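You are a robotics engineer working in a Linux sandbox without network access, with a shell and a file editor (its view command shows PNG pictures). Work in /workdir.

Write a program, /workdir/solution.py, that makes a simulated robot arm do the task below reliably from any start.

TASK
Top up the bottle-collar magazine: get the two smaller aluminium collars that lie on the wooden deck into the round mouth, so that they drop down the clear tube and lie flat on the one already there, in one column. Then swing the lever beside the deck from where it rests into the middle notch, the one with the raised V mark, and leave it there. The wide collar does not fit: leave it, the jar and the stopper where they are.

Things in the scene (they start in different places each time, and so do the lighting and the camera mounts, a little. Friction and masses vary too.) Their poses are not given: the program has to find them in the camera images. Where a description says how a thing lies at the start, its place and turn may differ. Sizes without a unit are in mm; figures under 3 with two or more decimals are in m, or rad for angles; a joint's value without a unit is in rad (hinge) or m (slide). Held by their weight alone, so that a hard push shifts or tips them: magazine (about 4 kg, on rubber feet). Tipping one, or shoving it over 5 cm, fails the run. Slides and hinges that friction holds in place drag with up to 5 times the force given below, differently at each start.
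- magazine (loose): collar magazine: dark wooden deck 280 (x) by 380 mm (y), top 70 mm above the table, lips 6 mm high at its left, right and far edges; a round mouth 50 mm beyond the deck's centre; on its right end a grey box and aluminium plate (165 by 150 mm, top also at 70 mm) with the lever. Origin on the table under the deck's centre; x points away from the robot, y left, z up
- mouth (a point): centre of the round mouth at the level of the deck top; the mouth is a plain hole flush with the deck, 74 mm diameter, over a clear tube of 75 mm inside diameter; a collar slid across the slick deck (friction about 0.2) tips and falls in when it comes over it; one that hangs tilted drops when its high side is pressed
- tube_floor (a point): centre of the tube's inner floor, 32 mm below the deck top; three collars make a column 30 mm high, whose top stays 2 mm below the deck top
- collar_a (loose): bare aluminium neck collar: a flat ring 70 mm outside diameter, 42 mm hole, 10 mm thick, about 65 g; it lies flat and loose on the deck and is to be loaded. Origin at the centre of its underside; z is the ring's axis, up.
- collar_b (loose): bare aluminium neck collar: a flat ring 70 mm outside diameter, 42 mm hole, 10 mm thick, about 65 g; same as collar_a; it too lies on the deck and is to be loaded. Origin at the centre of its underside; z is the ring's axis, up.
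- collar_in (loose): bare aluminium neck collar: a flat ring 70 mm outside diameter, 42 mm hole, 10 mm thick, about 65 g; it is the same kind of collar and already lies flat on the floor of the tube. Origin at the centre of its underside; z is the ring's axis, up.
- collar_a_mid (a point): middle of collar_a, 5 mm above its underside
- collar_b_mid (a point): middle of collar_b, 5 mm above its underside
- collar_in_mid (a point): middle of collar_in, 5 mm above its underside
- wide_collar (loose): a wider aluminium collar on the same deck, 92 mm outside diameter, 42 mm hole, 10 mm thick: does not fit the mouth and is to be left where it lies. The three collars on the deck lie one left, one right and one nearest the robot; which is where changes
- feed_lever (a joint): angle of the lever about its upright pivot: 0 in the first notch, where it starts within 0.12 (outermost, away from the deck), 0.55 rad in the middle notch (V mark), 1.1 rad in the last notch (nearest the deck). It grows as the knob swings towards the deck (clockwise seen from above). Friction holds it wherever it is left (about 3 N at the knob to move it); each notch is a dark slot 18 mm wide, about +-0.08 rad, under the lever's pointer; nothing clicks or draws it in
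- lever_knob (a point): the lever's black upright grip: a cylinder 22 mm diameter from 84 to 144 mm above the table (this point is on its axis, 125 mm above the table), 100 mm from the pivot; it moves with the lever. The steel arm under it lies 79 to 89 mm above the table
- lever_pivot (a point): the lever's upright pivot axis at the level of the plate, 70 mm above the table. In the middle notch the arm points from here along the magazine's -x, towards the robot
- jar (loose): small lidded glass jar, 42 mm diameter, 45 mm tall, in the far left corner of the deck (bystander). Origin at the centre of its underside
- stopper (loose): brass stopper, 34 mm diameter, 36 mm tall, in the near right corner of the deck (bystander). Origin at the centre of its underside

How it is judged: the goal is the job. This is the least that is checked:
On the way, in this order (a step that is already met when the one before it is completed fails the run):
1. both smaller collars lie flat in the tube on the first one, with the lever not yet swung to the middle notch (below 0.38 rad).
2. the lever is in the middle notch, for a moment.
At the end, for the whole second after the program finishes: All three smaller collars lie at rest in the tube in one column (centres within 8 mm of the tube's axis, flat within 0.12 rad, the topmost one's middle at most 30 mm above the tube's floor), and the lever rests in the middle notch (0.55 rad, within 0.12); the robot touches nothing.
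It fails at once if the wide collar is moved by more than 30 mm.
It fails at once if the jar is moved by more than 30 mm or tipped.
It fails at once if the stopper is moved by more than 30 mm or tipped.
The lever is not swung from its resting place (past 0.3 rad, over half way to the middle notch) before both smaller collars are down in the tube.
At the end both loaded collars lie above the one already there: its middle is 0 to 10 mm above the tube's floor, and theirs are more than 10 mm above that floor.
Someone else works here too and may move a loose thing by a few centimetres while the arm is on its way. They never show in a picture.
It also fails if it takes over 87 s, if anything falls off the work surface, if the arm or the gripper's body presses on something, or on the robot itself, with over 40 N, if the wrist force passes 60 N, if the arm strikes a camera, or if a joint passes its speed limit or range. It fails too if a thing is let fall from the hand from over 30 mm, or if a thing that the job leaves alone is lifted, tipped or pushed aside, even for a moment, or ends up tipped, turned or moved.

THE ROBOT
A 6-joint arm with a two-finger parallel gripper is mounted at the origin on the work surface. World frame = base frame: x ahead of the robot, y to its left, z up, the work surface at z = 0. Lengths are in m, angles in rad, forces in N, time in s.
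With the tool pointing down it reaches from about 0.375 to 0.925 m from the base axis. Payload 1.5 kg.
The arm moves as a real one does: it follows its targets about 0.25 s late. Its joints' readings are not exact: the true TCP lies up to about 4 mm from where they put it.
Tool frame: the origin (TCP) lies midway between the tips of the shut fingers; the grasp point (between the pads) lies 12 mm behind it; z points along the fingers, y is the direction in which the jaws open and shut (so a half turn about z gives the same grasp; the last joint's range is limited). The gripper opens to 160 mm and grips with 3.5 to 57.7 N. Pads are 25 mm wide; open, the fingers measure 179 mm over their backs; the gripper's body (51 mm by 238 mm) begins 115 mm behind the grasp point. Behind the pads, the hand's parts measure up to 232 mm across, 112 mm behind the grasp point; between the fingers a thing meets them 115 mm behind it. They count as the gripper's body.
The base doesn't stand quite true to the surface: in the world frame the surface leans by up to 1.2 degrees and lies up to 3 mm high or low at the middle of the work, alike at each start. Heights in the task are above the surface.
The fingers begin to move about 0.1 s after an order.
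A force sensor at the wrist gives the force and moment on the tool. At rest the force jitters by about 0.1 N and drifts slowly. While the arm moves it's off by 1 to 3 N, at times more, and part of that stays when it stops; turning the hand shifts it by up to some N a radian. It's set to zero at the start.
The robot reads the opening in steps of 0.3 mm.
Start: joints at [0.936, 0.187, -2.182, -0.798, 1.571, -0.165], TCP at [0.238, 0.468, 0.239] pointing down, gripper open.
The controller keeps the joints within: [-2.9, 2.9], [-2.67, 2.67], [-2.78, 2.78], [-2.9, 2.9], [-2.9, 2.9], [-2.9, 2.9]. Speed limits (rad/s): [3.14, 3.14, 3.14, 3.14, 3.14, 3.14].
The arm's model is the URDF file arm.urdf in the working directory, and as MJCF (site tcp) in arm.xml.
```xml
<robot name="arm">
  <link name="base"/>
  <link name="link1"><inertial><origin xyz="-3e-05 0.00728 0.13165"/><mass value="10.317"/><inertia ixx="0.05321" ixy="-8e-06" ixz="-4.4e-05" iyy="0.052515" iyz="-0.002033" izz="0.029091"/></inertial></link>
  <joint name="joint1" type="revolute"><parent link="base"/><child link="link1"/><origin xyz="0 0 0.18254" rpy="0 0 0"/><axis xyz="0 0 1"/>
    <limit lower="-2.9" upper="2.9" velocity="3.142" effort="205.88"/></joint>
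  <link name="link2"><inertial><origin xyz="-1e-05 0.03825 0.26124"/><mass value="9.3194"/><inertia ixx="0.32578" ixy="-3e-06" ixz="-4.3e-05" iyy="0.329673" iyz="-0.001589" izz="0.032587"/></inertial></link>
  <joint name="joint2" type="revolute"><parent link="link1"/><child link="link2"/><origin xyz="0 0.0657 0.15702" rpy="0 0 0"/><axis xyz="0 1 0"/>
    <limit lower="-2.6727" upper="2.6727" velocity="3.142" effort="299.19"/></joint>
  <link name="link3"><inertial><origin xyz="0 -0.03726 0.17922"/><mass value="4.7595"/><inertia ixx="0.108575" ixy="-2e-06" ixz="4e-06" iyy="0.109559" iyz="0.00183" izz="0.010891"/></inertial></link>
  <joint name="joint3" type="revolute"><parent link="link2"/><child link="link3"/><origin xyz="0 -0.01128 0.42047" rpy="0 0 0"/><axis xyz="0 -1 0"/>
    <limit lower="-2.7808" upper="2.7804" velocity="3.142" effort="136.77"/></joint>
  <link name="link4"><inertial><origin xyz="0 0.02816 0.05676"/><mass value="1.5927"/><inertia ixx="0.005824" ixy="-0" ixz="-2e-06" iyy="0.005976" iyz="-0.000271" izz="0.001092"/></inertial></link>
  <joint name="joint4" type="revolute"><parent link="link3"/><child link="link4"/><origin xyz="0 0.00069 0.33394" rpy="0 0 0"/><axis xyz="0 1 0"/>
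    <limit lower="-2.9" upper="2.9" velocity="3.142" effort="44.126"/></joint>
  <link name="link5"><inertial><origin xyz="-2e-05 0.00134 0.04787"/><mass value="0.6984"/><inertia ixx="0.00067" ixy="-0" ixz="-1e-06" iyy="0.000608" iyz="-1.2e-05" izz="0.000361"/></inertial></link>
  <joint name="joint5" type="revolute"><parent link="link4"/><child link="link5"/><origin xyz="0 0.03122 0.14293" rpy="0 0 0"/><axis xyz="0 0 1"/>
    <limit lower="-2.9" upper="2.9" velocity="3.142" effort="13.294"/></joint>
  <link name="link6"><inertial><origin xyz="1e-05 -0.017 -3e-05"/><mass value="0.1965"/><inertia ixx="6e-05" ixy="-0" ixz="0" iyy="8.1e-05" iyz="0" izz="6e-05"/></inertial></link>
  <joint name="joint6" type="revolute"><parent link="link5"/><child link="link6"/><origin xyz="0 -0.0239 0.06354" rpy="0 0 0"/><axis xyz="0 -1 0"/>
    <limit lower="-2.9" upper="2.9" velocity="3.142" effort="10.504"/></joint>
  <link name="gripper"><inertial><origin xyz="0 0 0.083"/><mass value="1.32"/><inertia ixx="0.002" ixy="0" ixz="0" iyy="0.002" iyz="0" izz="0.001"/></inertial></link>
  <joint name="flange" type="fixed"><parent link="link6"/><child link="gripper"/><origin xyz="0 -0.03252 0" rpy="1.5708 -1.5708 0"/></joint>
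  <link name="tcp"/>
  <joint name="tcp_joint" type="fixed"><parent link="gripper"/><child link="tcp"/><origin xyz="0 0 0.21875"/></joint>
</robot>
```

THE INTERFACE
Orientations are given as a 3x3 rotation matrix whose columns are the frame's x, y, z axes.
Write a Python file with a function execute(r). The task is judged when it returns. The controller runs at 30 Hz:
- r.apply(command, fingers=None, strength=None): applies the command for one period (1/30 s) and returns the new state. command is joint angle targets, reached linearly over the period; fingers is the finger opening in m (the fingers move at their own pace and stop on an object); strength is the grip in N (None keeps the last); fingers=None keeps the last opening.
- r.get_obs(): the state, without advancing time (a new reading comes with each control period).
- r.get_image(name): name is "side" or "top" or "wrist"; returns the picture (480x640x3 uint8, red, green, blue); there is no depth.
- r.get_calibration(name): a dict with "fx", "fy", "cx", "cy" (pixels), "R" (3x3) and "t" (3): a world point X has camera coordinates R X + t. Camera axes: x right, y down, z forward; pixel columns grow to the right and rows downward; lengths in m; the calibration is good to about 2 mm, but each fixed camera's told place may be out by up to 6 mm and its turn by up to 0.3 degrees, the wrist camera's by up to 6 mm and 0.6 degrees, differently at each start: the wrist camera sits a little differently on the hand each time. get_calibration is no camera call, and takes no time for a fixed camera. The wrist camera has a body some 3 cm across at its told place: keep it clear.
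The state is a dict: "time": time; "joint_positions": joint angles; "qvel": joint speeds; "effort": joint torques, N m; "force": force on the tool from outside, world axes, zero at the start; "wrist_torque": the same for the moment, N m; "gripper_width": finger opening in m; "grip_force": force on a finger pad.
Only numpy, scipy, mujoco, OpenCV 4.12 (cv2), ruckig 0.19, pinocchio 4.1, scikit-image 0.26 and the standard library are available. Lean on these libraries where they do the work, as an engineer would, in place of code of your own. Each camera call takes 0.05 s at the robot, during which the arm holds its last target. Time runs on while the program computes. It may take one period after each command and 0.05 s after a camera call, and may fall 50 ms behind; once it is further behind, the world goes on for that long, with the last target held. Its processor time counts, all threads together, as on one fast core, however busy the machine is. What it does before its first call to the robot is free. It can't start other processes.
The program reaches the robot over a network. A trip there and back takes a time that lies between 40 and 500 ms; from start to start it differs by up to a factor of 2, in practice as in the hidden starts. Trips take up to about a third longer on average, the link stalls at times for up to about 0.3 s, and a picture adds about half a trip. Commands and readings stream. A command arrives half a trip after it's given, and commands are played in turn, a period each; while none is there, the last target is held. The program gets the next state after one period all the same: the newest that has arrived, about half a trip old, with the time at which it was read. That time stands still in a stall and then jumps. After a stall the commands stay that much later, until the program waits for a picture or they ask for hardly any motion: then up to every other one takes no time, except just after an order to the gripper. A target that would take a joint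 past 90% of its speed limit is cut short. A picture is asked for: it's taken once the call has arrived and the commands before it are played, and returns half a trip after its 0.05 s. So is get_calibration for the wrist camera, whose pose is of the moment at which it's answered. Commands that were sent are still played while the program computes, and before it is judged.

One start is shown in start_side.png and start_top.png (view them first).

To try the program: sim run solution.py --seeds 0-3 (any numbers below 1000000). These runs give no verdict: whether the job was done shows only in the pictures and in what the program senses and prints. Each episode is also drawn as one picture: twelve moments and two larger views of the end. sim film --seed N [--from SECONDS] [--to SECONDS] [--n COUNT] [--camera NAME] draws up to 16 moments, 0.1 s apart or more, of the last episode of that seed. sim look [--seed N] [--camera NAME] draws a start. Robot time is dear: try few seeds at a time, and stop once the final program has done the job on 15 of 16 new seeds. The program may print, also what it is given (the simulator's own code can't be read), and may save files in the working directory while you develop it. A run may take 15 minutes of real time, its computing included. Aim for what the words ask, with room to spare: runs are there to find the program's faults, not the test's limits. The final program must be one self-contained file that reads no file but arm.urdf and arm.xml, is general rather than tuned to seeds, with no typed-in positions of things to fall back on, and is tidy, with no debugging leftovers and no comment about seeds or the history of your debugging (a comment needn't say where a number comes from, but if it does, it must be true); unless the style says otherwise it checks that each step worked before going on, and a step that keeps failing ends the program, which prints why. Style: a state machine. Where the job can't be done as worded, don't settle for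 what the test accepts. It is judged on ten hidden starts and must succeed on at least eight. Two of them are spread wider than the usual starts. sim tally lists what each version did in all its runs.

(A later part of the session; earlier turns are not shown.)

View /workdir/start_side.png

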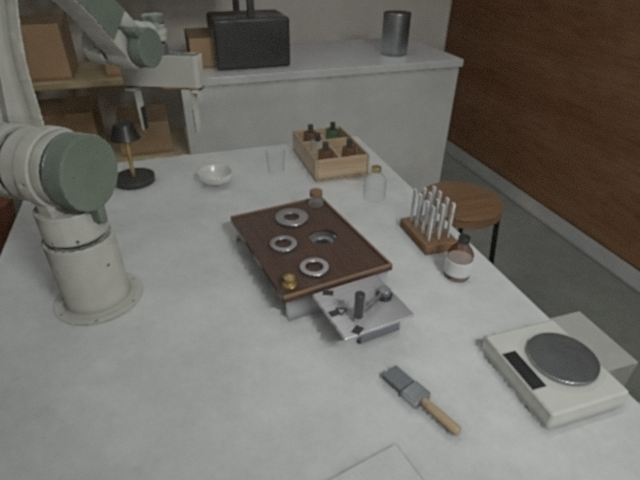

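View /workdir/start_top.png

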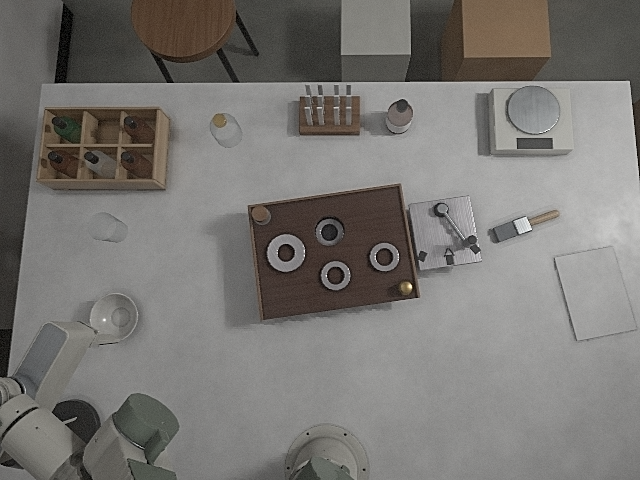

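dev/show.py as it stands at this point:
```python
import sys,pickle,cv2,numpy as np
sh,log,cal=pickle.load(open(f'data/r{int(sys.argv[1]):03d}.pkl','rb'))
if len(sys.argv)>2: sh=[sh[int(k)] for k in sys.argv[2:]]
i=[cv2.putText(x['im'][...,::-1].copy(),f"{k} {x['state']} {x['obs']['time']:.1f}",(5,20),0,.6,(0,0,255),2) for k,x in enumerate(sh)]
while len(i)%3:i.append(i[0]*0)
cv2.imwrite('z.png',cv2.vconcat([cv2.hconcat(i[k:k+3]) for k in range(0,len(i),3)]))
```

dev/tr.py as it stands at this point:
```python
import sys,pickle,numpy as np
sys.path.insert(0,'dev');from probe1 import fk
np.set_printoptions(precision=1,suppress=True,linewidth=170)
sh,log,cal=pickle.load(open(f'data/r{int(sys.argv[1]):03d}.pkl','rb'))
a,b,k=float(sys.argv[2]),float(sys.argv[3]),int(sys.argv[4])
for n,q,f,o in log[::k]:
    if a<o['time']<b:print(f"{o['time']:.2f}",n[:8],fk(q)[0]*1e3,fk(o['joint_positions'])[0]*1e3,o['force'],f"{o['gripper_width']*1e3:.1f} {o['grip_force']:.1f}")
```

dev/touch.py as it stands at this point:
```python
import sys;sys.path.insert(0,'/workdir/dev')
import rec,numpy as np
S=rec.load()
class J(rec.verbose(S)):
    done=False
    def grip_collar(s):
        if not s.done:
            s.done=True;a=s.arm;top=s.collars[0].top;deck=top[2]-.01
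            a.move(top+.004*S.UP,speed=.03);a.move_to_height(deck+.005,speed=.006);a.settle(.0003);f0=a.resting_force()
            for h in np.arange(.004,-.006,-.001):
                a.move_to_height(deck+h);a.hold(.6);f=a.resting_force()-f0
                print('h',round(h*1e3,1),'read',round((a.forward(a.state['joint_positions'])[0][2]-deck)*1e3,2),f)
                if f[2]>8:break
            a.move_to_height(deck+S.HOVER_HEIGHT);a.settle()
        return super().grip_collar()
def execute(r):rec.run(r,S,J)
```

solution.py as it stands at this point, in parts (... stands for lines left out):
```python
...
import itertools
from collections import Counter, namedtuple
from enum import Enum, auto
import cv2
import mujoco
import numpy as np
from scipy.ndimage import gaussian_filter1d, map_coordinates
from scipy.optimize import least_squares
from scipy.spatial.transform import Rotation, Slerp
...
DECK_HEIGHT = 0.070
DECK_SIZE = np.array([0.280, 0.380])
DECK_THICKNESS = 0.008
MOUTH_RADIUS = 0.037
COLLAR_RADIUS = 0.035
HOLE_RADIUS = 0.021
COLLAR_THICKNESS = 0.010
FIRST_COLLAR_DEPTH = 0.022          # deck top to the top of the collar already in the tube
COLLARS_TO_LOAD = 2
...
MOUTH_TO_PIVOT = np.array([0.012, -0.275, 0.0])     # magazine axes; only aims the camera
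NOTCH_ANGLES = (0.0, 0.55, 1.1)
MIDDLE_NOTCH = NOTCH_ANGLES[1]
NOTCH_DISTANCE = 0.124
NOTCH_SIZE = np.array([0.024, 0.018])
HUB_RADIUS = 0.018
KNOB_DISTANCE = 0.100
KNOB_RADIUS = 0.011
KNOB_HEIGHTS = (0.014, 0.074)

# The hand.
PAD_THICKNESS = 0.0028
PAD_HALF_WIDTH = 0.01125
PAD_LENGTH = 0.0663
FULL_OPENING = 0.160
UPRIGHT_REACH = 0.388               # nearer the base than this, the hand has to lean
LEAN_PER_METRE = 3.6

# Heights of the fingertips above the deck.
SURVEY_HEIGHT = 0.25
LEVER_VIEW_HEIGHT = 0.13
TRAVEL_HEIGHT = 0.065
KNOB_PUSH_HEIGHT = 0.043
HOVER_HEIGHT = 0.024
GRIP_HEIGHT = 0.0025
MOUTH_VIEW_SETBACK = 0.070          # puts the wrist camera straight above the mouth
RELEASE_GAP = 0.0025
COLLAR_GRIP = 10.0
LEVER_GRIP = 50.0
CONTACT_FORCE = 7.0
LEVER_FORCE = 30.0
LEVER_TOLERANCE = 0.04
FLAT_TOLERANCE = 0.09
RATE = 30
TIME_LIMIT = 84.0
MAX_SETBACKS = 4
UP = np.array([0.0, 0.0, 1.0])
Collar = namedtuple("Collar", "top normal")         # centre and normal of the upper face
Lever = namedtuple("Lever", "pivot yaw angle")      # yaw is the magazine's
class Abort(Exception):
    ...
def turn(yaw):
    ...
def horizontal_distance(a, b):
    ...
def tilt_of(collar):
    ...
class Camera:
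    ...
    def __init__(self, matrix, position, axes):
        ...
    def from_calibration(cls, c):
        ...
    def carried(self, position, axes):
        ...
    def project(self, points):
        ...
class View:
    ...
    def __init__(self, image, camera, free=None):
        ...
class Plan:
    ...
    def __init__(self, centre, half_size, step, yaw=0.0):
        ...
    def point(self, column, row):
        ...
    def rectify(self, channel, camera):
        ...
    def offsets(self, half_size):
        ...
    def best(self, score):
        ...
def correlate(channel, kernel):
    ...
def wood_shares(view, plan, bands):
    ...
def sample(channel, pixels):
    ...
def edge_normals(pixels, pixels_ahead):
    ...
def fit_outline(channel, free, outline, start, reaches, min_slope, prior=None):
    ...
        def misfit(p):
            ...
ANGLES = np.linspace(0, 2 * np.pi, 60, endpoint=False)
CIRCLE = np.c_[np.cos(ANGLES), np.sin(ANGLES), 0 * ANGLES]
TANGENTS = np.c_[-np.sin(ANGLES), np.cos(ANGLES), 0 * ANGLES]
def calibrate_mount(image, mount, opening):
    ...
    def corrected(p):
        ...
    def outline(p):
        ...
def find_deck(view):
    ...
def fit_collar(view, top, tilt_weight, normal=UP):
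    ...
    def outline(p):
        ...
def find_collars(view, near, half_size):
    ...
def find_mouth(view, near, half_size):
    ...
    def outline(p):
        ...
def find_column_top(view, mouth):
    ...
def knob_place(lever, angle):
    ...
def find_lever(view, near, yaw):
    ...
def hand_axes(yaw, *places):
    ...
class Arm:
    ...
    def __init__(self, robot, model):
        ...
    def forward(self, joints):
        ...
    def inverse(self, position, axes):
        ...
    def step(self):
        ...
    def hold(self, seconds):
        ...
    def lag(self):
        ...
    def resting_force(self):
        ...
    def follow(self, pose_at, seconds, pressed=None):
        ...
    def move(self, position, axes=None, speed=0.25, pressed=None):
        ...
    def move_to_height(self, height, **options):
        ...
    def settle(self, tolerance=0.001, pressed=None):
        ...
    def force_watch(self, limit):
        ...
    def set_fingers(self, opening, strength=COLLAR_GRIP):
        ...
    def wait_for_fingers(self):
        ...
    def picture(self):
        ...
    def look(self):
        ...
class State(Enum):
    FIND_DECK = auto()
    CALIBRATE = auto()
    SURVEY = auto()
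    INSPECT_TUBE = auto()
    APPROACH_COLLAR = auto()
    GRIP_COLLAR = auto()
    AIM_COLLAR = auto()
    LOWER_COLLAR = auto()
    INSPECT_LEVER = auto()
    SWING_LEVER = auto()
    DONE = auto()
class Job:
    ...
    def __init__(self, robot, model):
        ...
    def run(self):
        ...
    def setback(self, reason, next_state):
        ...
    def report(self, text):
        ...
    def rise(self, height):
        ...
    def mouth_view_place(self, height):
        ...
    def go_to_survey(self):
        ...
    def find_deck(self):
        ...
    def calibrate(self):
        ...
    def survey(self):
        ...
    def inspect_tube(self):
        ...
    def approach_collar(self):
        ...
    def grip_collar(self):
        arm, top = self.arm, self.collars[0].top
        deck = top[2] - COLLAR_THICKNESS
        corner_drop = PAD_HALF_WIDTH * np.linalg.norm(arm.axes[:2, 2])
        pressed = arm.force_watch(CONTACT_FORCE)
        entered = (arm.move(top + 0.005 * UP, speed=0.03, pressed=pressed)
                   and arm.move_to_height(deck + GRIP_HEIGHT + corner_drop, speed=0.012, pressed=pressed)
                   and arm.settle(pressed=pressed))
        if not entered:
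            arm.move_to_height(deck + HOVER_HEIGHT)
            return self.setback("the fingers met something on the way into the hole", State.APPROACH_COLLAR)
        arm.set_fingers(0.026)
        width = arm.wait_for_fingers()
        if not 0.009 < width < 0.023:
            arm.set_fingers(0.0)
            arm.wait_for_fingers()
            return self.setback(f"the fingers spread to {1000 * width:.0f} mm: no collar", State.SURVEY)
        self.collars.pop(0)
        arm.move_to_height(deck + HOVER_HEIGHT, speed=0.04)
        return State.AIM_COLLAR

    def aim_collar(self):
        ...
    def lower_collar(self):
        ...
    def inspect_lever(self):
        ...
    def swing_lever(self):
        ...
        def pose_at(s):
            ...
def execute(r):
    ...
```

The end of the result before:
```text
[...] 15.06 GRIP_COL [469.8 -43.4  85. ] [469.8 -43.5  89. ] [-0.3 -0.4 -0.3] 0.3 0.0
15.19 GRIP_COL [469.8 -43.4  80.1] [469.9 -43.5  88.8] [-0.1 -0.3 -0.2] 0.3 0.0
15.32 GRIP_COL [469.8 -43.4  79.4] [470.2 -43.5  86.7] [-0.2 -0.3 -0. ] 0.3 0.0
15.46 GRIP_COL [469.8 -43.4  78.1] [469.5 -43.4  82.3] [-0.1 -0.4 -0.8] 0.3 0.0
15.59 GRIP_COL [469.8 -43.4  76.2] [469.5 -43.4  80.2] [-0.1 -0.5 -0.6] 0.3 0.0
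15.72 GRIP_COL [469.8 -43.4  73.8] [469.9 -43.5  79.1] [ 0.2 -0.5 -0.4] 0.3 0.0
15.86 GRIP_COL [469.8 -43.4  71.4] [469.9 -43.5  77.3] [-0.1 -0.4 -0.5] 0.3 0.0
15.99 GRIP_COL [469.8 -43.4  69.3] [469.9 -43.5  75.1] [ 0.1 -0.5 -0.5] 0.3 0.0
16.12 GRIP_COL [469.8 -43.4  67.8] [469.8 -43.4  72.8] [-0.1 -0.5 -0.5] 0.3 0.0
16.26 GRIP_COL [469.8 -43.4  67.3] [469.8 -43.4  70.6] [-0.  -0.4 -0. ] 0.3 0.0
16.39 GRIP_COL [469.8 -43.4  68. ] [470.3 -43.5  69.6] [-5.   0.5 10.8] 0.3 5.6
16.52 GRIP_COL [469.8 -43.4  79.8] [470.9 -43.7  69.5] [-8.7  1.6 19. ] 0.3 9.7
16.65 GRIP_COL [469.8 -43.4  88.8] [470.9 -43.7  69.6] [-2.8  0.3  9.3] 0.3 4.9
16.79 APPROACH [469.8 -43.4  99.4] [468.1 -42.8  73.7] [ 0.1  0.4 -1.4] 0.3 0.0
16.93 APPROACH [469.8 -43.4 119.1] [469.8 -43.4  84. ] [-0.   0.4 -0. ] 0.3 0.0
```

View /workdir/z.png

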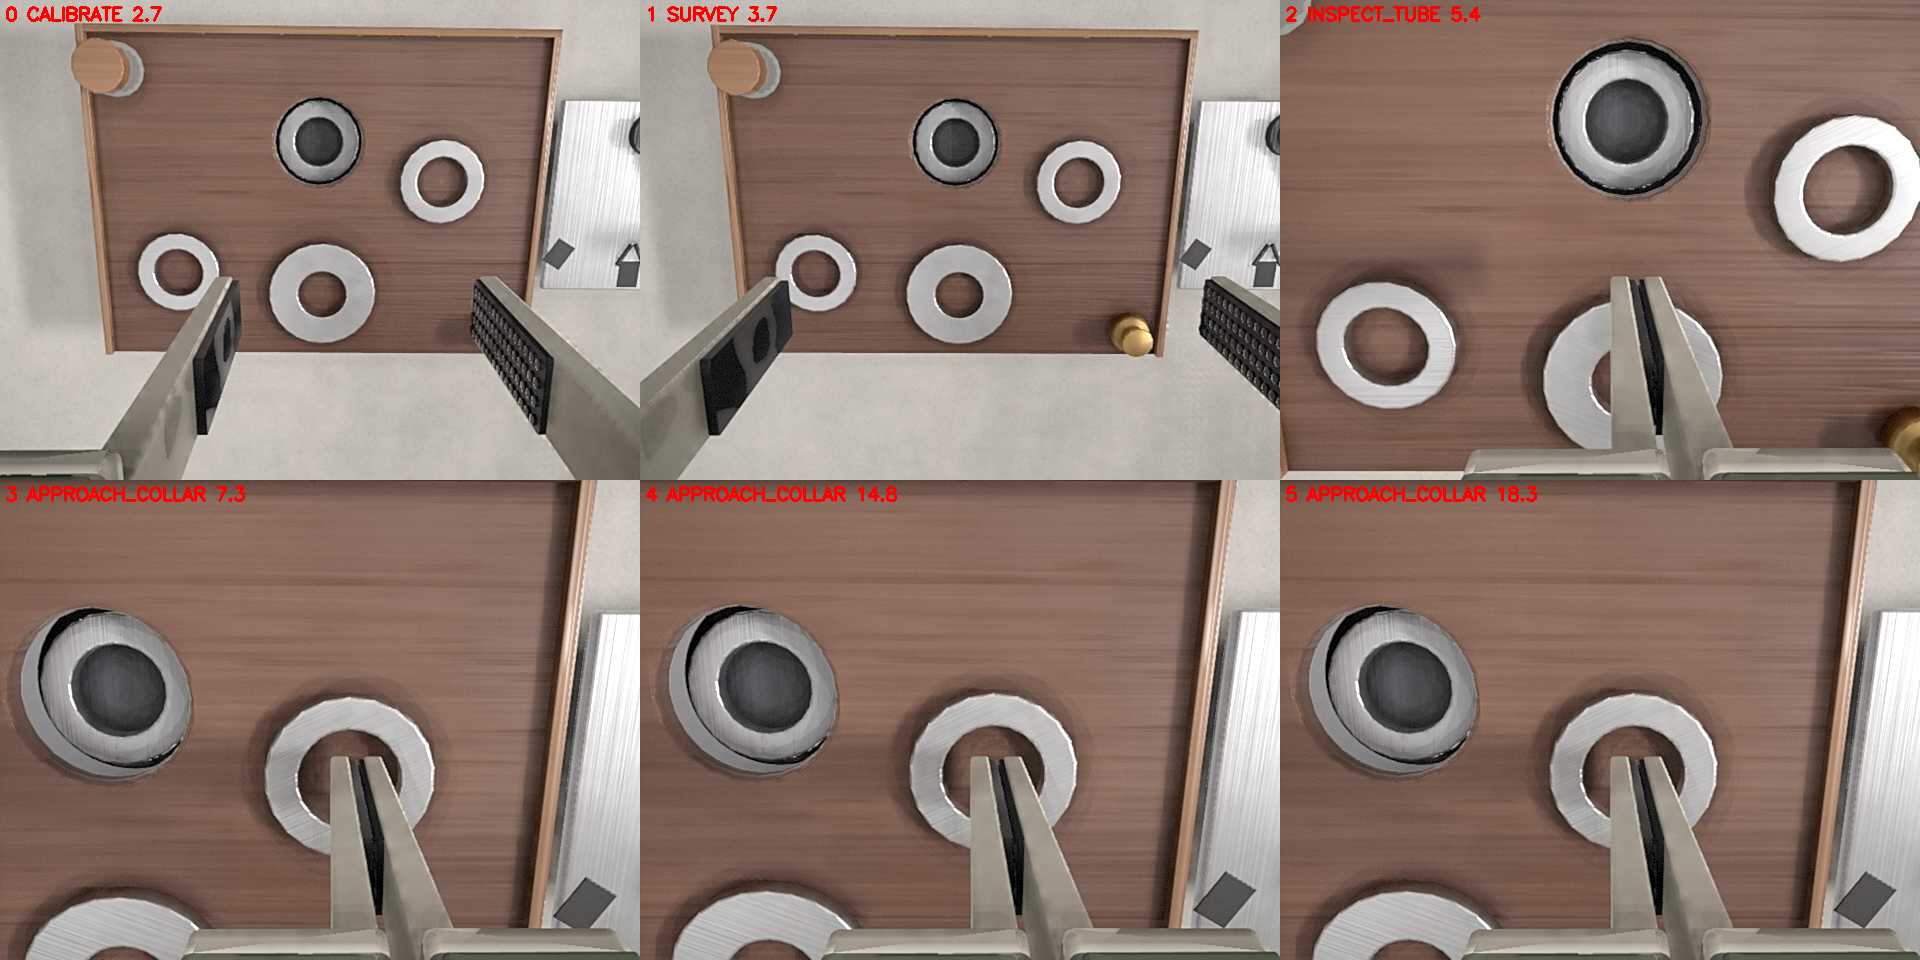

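```bash
cd /workdir; python - <<'E'
s=open('solution.py').read()
s=s.replace("PAD_LENGTH = 0.0663","PAD_LENGTH = 0.0711                 # from the pad's upper end to the fingertip")
s=s.replace('''        entered = (arm.move(top + 0.005 * UP, speed=0.03, pressed=pressed)
                   and arm.move_to_height(deck + GRIP_HEIGHT + corner_drop, speed=0.012, pressed=pressed)
''','''        # Forces arrive late, so pause where a missed hole would still be harmless.
        entered = (arm.move(top + 0.005 * UP, speed=0.03, pressed=pressed)
                   and arm.move(top + (corner_drop - 0.0025) * UP, speed=0.02, pressed=pressed)
                   and arm.settle(pressed=pressed)
                   and arm.move_to_height(deck + GRIP_HEIGHT + corner_drop, speed=0.015, pressed=pressed)
''')
open('solution.py','w').write(s)
E
sed -i 's/np.arange(.004,-.006,-.001)/np.arange(.002,-.006,-.001)/;s/f\[2\]>8/f[2]>3/' dev/touch.py; sim run dev/touch.py --seeds 7; python dev/show.py 1
```

View /workdir/z.png

```text
seed 7: ran (40.35 s, 0.42 s of it while the program computed)
  peaks (forces smoothed over 0.04 s; joint_speed as a share of its limit): {'wrist_N': 7.3, 'joint_speed': 0.3}
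  printed:
      5.4 s INSPECT_TUBE: column 1.00 collars high, top tilted by 0.040 rad
    h 2.0 read 2.06 [ 0.  0. -0.]
    h 1.0 read 1.07 [0. 0. 0.]
    h 0.0 read 0.02 [ 0.2 -0.  -0. ]
    h -1.0 read -0.96 [ 0.2 -0.   0.1]
    h -2.0 read -1.26 [-3.  -1.3  6.6]
     18.4 s GRIP_COLLAR: top [571.1 281.2  82. ] width 18.0 grip 9.5
     19.8 s AIM_COLLAR: held [ 0.7  0.  -9.8] n [-47.9  17.5] mouth [616.9 179.8  71.1] d [ 0.7 -0.5]
     25.5 s INSPECT_TUBE: column 2.03 collars high, top tilted by 0.011 rad
     30.1 s GRIP_COLLAR: top [478.4 217.5  81.1] width 17.3 grip 8.5
     31.4 s AIM_COLLAR: held [ 0.6 -0.2 -9.5] n [-33.3  20.9] mouth [617.4 180.1  71.1] d [ 1.  -0.3]
     36.4 s INSPECT_TUBE: column 3.02 collars high, top tilted by 0.033 rad
     38.8 s INSPECT_LEVER: lever at 0.53 rad
     38.8 s DONE: SUCCESS
    mount [  77.8  -12.7 -200.3] [-1.5  1.3 -1. ] [2.4 7.4 4.6]
    saved 1
seed 7 drawn, picture: /workdir/pics/film_3_7.png
1 run
```

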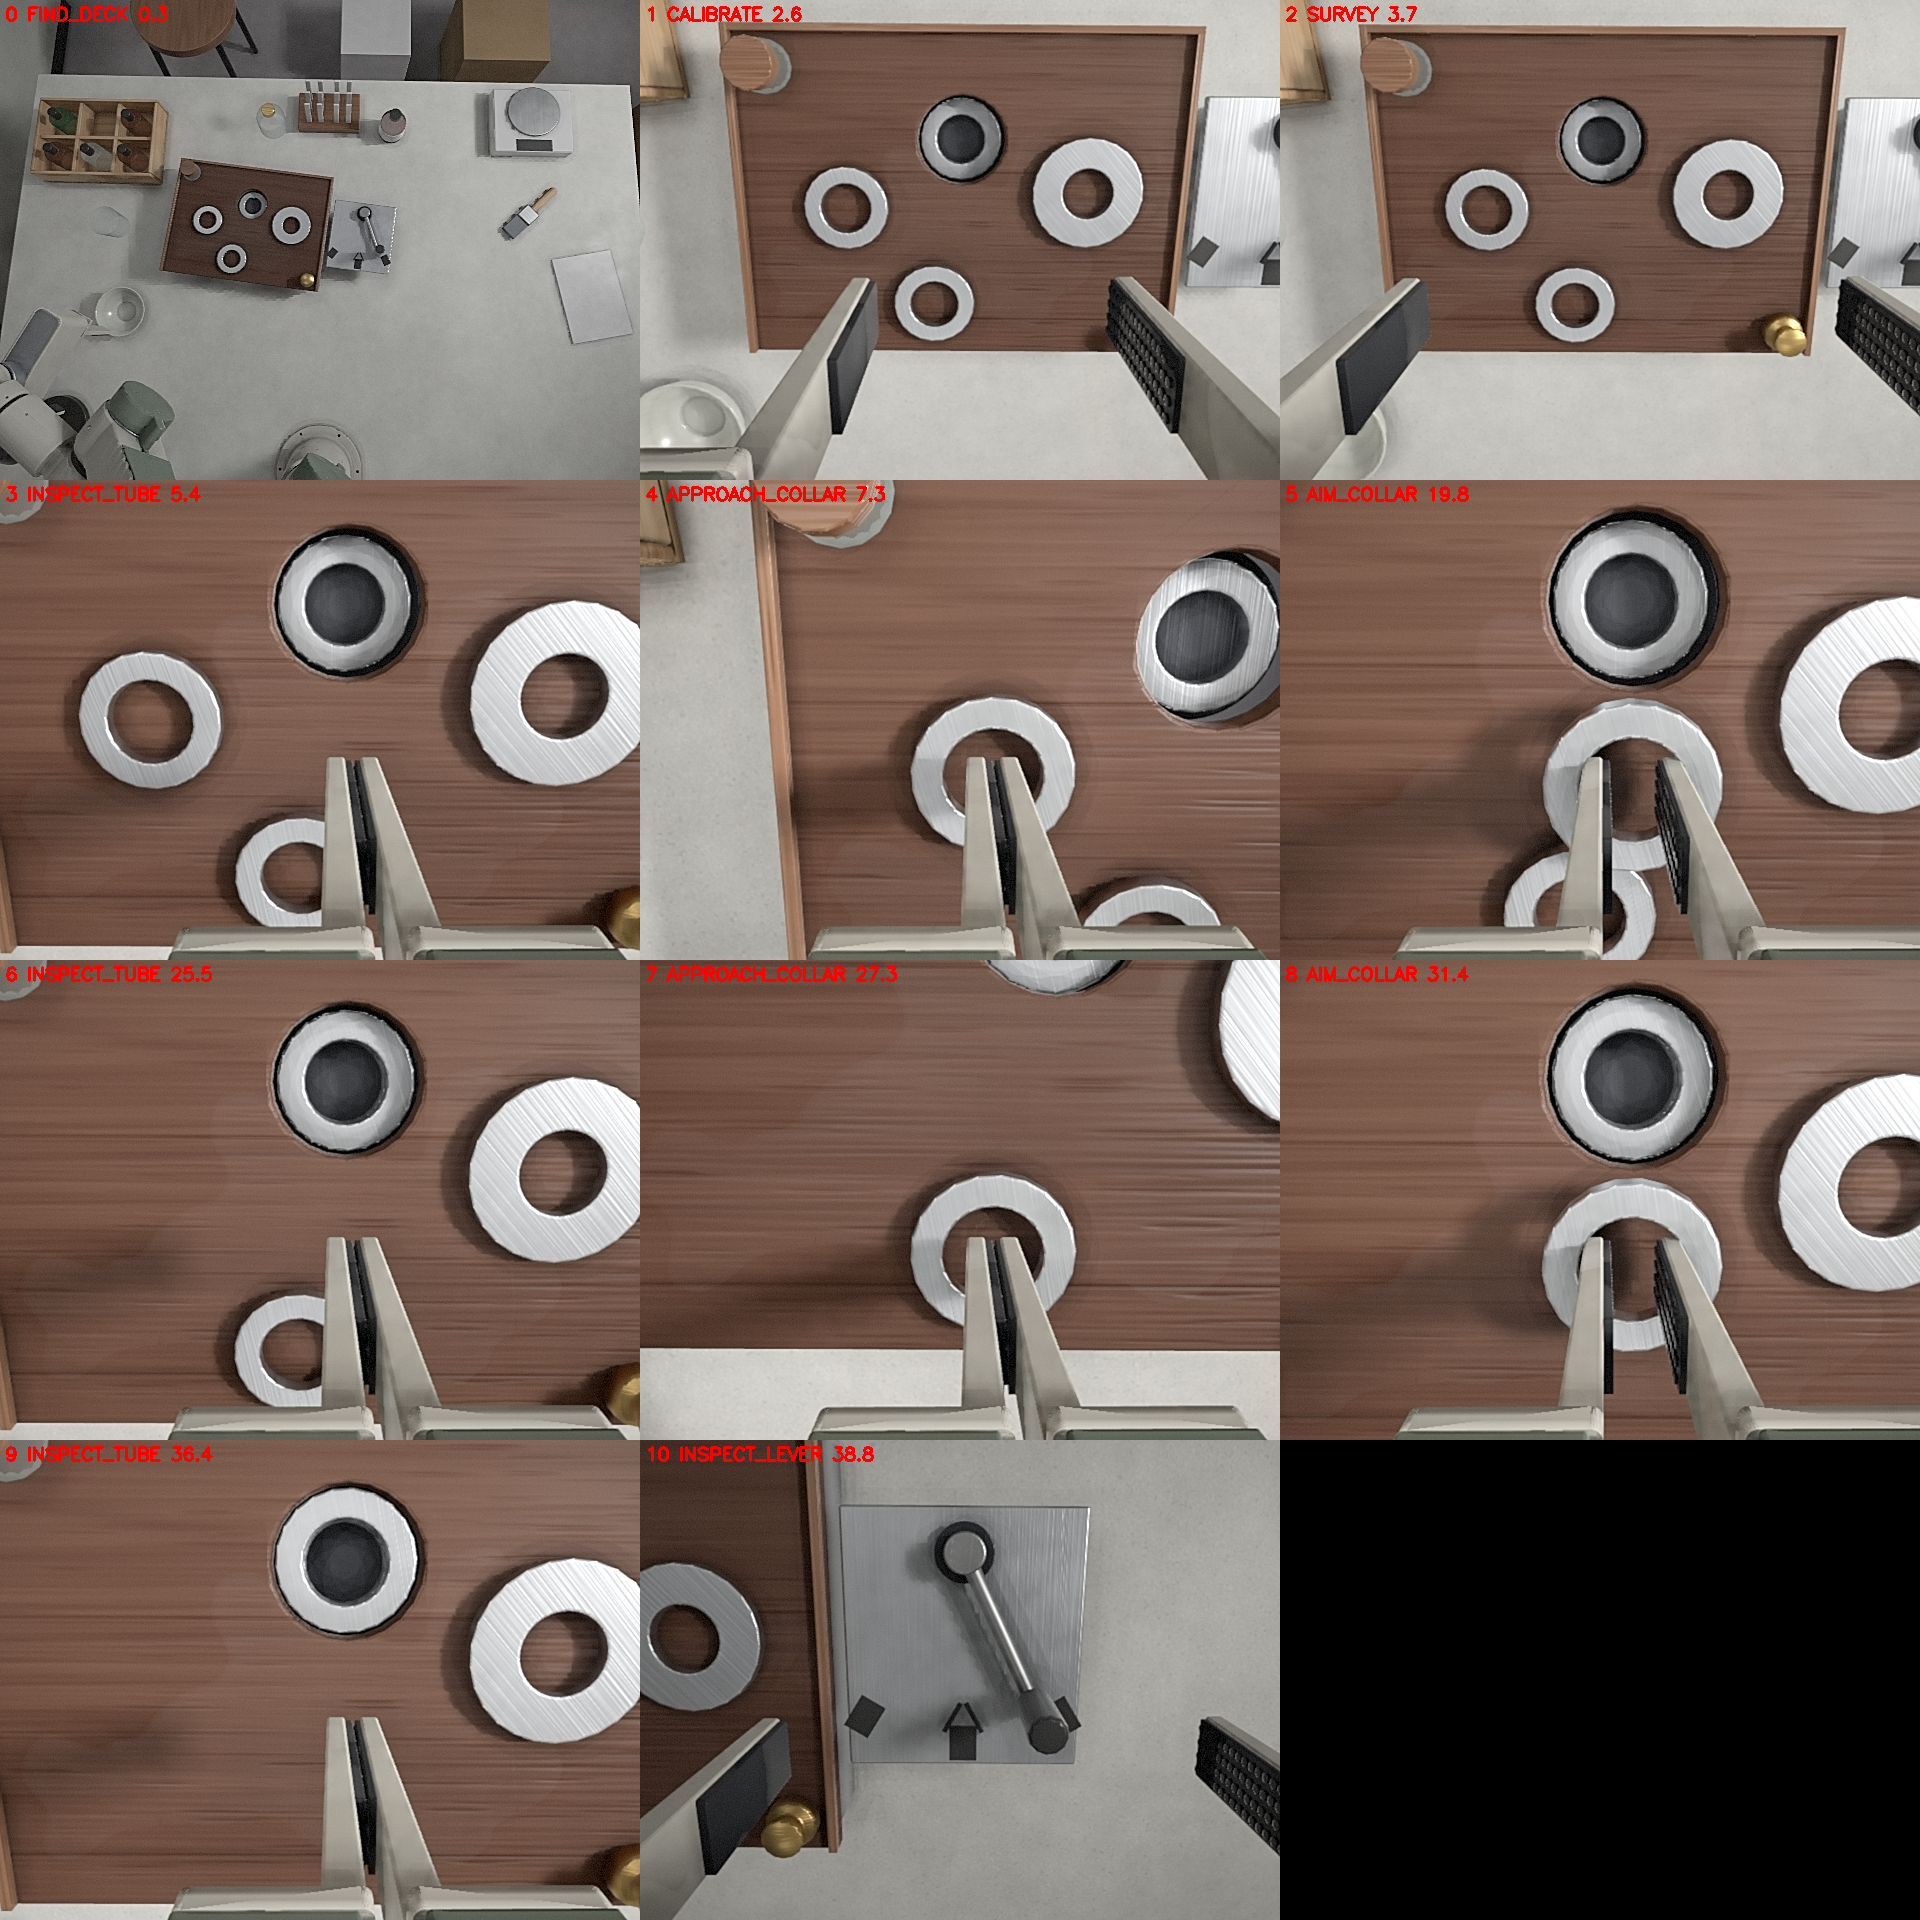

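```bash
cd /workdir; cat > dev/offlib.py <<'E'
import sys,pickle,time;sys.path.insert(0,'.');sys.path.insert(0,'dev')
from solution import *
import solution as S
np.set_printoptions(precision=1,suppress=True,linewidth=170)
model=mujoco.MjModel.from_xml_path('arm.xml')
def views(n,states,recal=True):
    sh,log,cal=pickle.load(open(f'data/r{n:03d}.pkl','rb'))
    class Rb:
        def get_obs(_):return cal['wrist'][1]
        def get_calibration(_,n):return cal['wrist'][0]
    arm=Arm(Rb(),model)
    c=[x for x in sh if x['state']=='CALIBRATE'][-1];arm.mount=calibrate_mount(c['im'],arm.mount,c['obs']['gripper_width'])
    for x in sh:
        if x['state'] in states:
            arm.state=x['obs'];arm.picture=lambda:x['im'];yield x,arm.look(),arm
def crop(x,v,c,pts,h=110,k=3):
    u=v.camera.project(c).astype(int);im=cv2.copyMakeBorder(x['im'][...,::-1],200,200,200,200,0)[u[1]+200-h:u[1]+200+h,u[0]+200-h:u[0]+200+h]
    im=cv2.resize(im,None,fx=k,fy=k,interpolation=cv2.INTER_CUBIC)
    for p in v.camera.project(pts):cv2.circle(im,tuple(np.round((p-u+h+.5)*k-.5).astype(int).tolist()),1,(0,0,255),-1)
    return im
def ringpts(c):
    R=Rotation.from_rotvec([-c.normal[1],c.normal[0],0]).as_matrix();return c.top+np.vstack([CIRCLE*.0347,CIRCLE*.0213])@R.T
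def sheet(o,n=3):
    while len(o)%n:o.append(o[0]*0)
    cv2.imwrite('z.png',cv2.vconcat([cv2.hconcat(o[k:k+n]) for k in range(0,len(o),n)]))
E
cat > dev/off2.py <<'E'
from offlib import *
o=[]
for x,v,arm in views(1,['APPROACH_COLLAR','AIM_COLLAR']):
    p,R=arm.forward(x['obs']['joint_positions'])
    for w in(300,20):
        c,q=fit_collar(v,p+(.0075 if x['state'][1]=='I' else -.014)*UP,w);print(x['state'],R.T@(c.top-p)*1e3,c.normal*1e3,q)
    o.append(crop(x,v,c.top,ringpts(c)))
for x,v,arm in views(1,['INSPECT_LEVER']):
    l=find_lever(v,x['mouth']+turn(x['yaw'])@MOUTH_TO_PIVOT,x['yaw']);print(l)
    k=knob_place(l,.07)
    o.append(crop(x,v,k,np.vstack([k+h*UP+KNOB_RADIUS*CIRCLE for h in KNOB_HEIGHTS])))
    o.append(crop(x,v,(k+l.pivot*2)/3,l.pivot+HUB_RADIUS*CIRCLE))
sheet(o)
E
python dev/off2.py; python dev/tr.py 1 27 36 5
```

View /workdir/z.png

```text
APPROACH_COLLAR [-1.5  1.4 11.5] [  -0.3   -0.1 1000. ] 0.9879518072289156
APPROACH_COLLAR [-1.4  1.4 11.3] [-20.   -6.6 999.8] 0.9880952380952381
AIM_COLLAR [-0.1  0.2 -7.5] [  -0.7   -0.2 1000. ] 0.8333333333333334
AIM_COLLAR [ 0.7  0.  -9.8] [-49.6 -12.4 998.7] 0.9245283018867925
APPROACH_COLLAR [-0.4  1.3 10.4] [  -0.3   -0.1 1000. ] 0.9764705882352941
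APPROACH_COLLAR [-0.3  1.3 10.2] [-17.1  -4.1 999.8] 0.9764705882352941
AIM_COLLAR [ 0.  -0.1 -7.8] [  -0.6   -0.4 1000. ] 0.8333333333333334
AIM_COLLAR [ 0.6 -0.2 -9.5] [-35.1 -17.1 999.2] 0.9444444444444444
Lever(pivot=array([ 0.6, -0.1,  0.1]), yaw=np.float64(-0.10499999999999957), angle=np.float64(0.5300000000000007))
27.36 GRIP_COL [478.7 218.6  91. ] [478.9 218.7  91.5] [-0.3 -0.6 -0.3] 0.3 0.0
27.52 GRIP_COL [478.6 218.5  90.4] [478.8 218.7  91.2] [-0.  -0.6 -0.3] 0.3 0.0
27.69 GRIP_COL [478.4 217.7  86.7] [478.7 218.7  91.1] [-0.  -0.7 -0.1] 0.3 0.0
27.86 GRIP_COL [478.4 217.5  84.7] [478.8 218.7  90.1] [-0.  -0.6  0.1] 0.3 0.0
28.02 GRIP_COL [478.4 217.5  80. ] [478.  218.5  87.2] [-0.1 -0.6 -0.3] 0.3 0.0
28.19 GRIP_COL [478.4 217.5  78.6] [478.4 218.1  84.8] [-0.5 -0.6  0. ] 0.3 0.0
28.36 GRIP_COL [478.4 217.5  78.6] [478.2 217.7  80.7] [ 0.  -0.5 -0.3] 0.3 0.0
28.52 GRIP_COL [478.4 217.5  78. ] [478.3 217.5  79.1] [-0.3 -0.5 -0.1] 0.3 0.0
28.69 GRIP_COL [478.4 217.5  74.2] [478.5 217.6  78.9] [-0.3 -0.5 -0.1] 0.3 0.0
28.86 GRIP_COL [478.4 217.5  73.6] [478.7 217.6  77.9] [-0.3 -0.5  0. ] 0.3 0.0
29.02 GRIP_COL [478.4 217.5  73.6] [478.2 217.5  74.8] [-0.2 -0.6 -0.5] 0.3 0.0
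29.19 GRIP_COL [478.4 217.5  73.6] [478.4 217.5  73.9] [-0.1 -0.4 -0.2] 0.3 0.0
29.36 GRIP_COL [478.4 217.5  73.6] [478.5 217.6  73.8] [-0.2 -0.5 -0.2] 8.8 0.0
29.52 GRIP_COL [478.4 217.5  73.6] [478.5 217.6  73.8] [-0.3 -0.4  0.2] 17.3 8.5
29.69 GRIP_COL [478.4 217.5  75.6] [478.5 217.6  73.8] [-0.2 -0.5  0.6] 17.3 8.5
29.86 GRIP_COL [478.4 217.5  84.4] [478.5 217.6  73.8] [-0.3 -0.4  0.8] 17.3 8.5
30.02 GRIP_COL [478.4 217.5  93.1] [477.3 217.2  75.1] [-0.1 -0.5 -1.8] 17.3 8.5
30.19 AIM_COLL [481.3 216.2  95.1] [477.4 217.2  83. ] [-0.2 -0.6 -1.2] 17.3 8.5
30.36 AIM_COLL [506.2 205.4  95.1] [478.6 217.5  91.4] [-0.2 -0.8 -0.8] 17.3 8.5
30.52 AIM_COLL [536.1 192.4  95.1] [483.6 215.2  93.7] [-1.2 -0.2 -1.3] 17.3 8.5
30.69 AIM_COLL [546.8 187.7  95.1] [505.6 206.2  95.1] [-0.2 -0.4 -1.1] 17.3 8.5
30.86 AIM_COLL [546.8 187.7  95.1] [530.6 195.   95.1] [ 0.8 -1.5 -0.5] 17.3 8.5
31.02 AIM_COLL [546.8 187.7  95.1] [542.  189.4  94.8] [ 0.3 -0.8 -1.1] 17.3 8.5
31.19 AIM_COLL [546.8 187.7  95.1] [544.8 188.4  94.8] [-0.2 -0.8 -1.1] 17.3 8.5
31.60 LOWER_CO [561.3 186.1  95.1] [546.6 187.9  95.1] [-0.3 -0.7 -1. ] 17.3 8.5
31.77 LOWER_CO [590.8 182.8  95.1] [548.1 187.7  94.8] [-1.1 -0.6 -1. ] 17.3 8.5
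31.93 LOWER_CO [613.9 180.2  95.1] [562.3 186.2  94.8] [-0.7 -0.4 -1. ] 17.3 8.5
32.10 LOWER_CO [616.6 179.9  92.6] [587.1 183.3  94.7] [-0.3 -0.4 -0.7] 17.3 8.5
32.27 LOWER_CO [616.6 179.9  83. ] [607.4 180.8  94.6] [ 0.7 -0.6 -1.3] 17.3 8.5
32.43 LOWER_CO [616.6 179.9  77. ] [613.6 180.2  91.4] [ 0.1 -0.4 -0.5] 17.3 8.5
32.60 LOWER_CO [616.6 179.9  77. ] [614.8 180.   83.3] [-0.4 -0.6 -1.3] 17.3 8.5
32.77 LOWER_CO [616.6 179.9  77. ] [615.4 179.9  78.2] [-0.3 -0.5 -1.5] 17.3 8.5
32.93 LOWER_CO [616.6 179.9  77. ] [616.5 180.   77.7] [-0.1 -0.5 -1. ] 17.3 8.5
33.10 LOWER_CO [616.6 179.9  76.6] [616.6 180.   77.4] [-0.2 -0.5 -1. ] 17.3 8.5
33.27 LOWER_CO [616.6 179.9  74.3] [616.6 179.9  77.2] [-0.2 -0.6 -1.1] 17.3 8.5
33.43 LOWER_CO [616.6 179.9  71. ] [616.7 180.   76.6] [ 0.1 -0.5 -0.9] 17.3 8.5
33.60 LOWER_CO [616.6 179.9  67.4] [616.8 180.   74.5] [-0.3 -0.5 -1. ] 17.3 8.5
33.77 LOWER_CO [616.6 179.9  64.6] [616.8 180.   71.4] [-0.2 -0.5 -1. ] 17.3 8.5
33.93 LOWER_CO [616.6 179.9  63.5] [616.9 180.   68.2] [-0.2 -0.5 -1.2] 17.3 8.5
34.10 LOWER_CO [616.6 179.9  63.5] [616.9 180.   65.5] [-0.3 -0.5 -0.9] 17.3 8.5
34.27 LOWER_CO [616.6 179.9  63.5] [616.7 179.9  64.1] [-0.1 -0.5 -1. ] 17.3 8.5
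34.43 LOWER_CO [616.6 179.9  63.5] [616.7 180.   63.8] [-0.2 -0.5 -1. ] 17.3 8.5
34.60 LOWER_CO [616.6 179.9  63.5] [617. 180.  64.] [-0.  -0.3 -0. ] 5.4 0.0
34.77 INSPECT_ [616.6 179.9  66.8] [616.9 180.   63.8] [-0.2 -0.5 -0. ] 0.3 0.0
34.93 INSPECT_ [616.6 179.9  88.3] [616.7 179.9  63.6] [-0.3 -0.5 -0.3] 0.3 0.0
35.10 INSPECT_ [613.9 180.2  96.7] [615.  179.6  67.4] [-0.4 -0.6 -1.1] 0.3 0.0
35.27 INSPECT_ [591.2 182.7 110.2] [616.8 180.   85.1] [-0.1 -0.6 -0.3] 0.3 0.0
35.43 INSPECT_ [562.1 185.9 127.5] [612.8 179.4  96.6] [ 0.9 -1.2 -0.4] 0.3 0.0
35.60 INSPECT_ [547.8 187.5 136.1] [591.9 181.8 108.8] [ 0.3 -0.1 -0.6] 0.3 0.0
35.77 INSPECT_ [547.8 187.5 136.1] [567.9 185.  124.9] [-0.8 -0.2 -0.4] 0.3 0.0
35.93 INSPECT_ [547.8 187.5 136.1] [554.3 186.8 134. ] [-0.8 -0.4  0.3] 0.3 0.0
```

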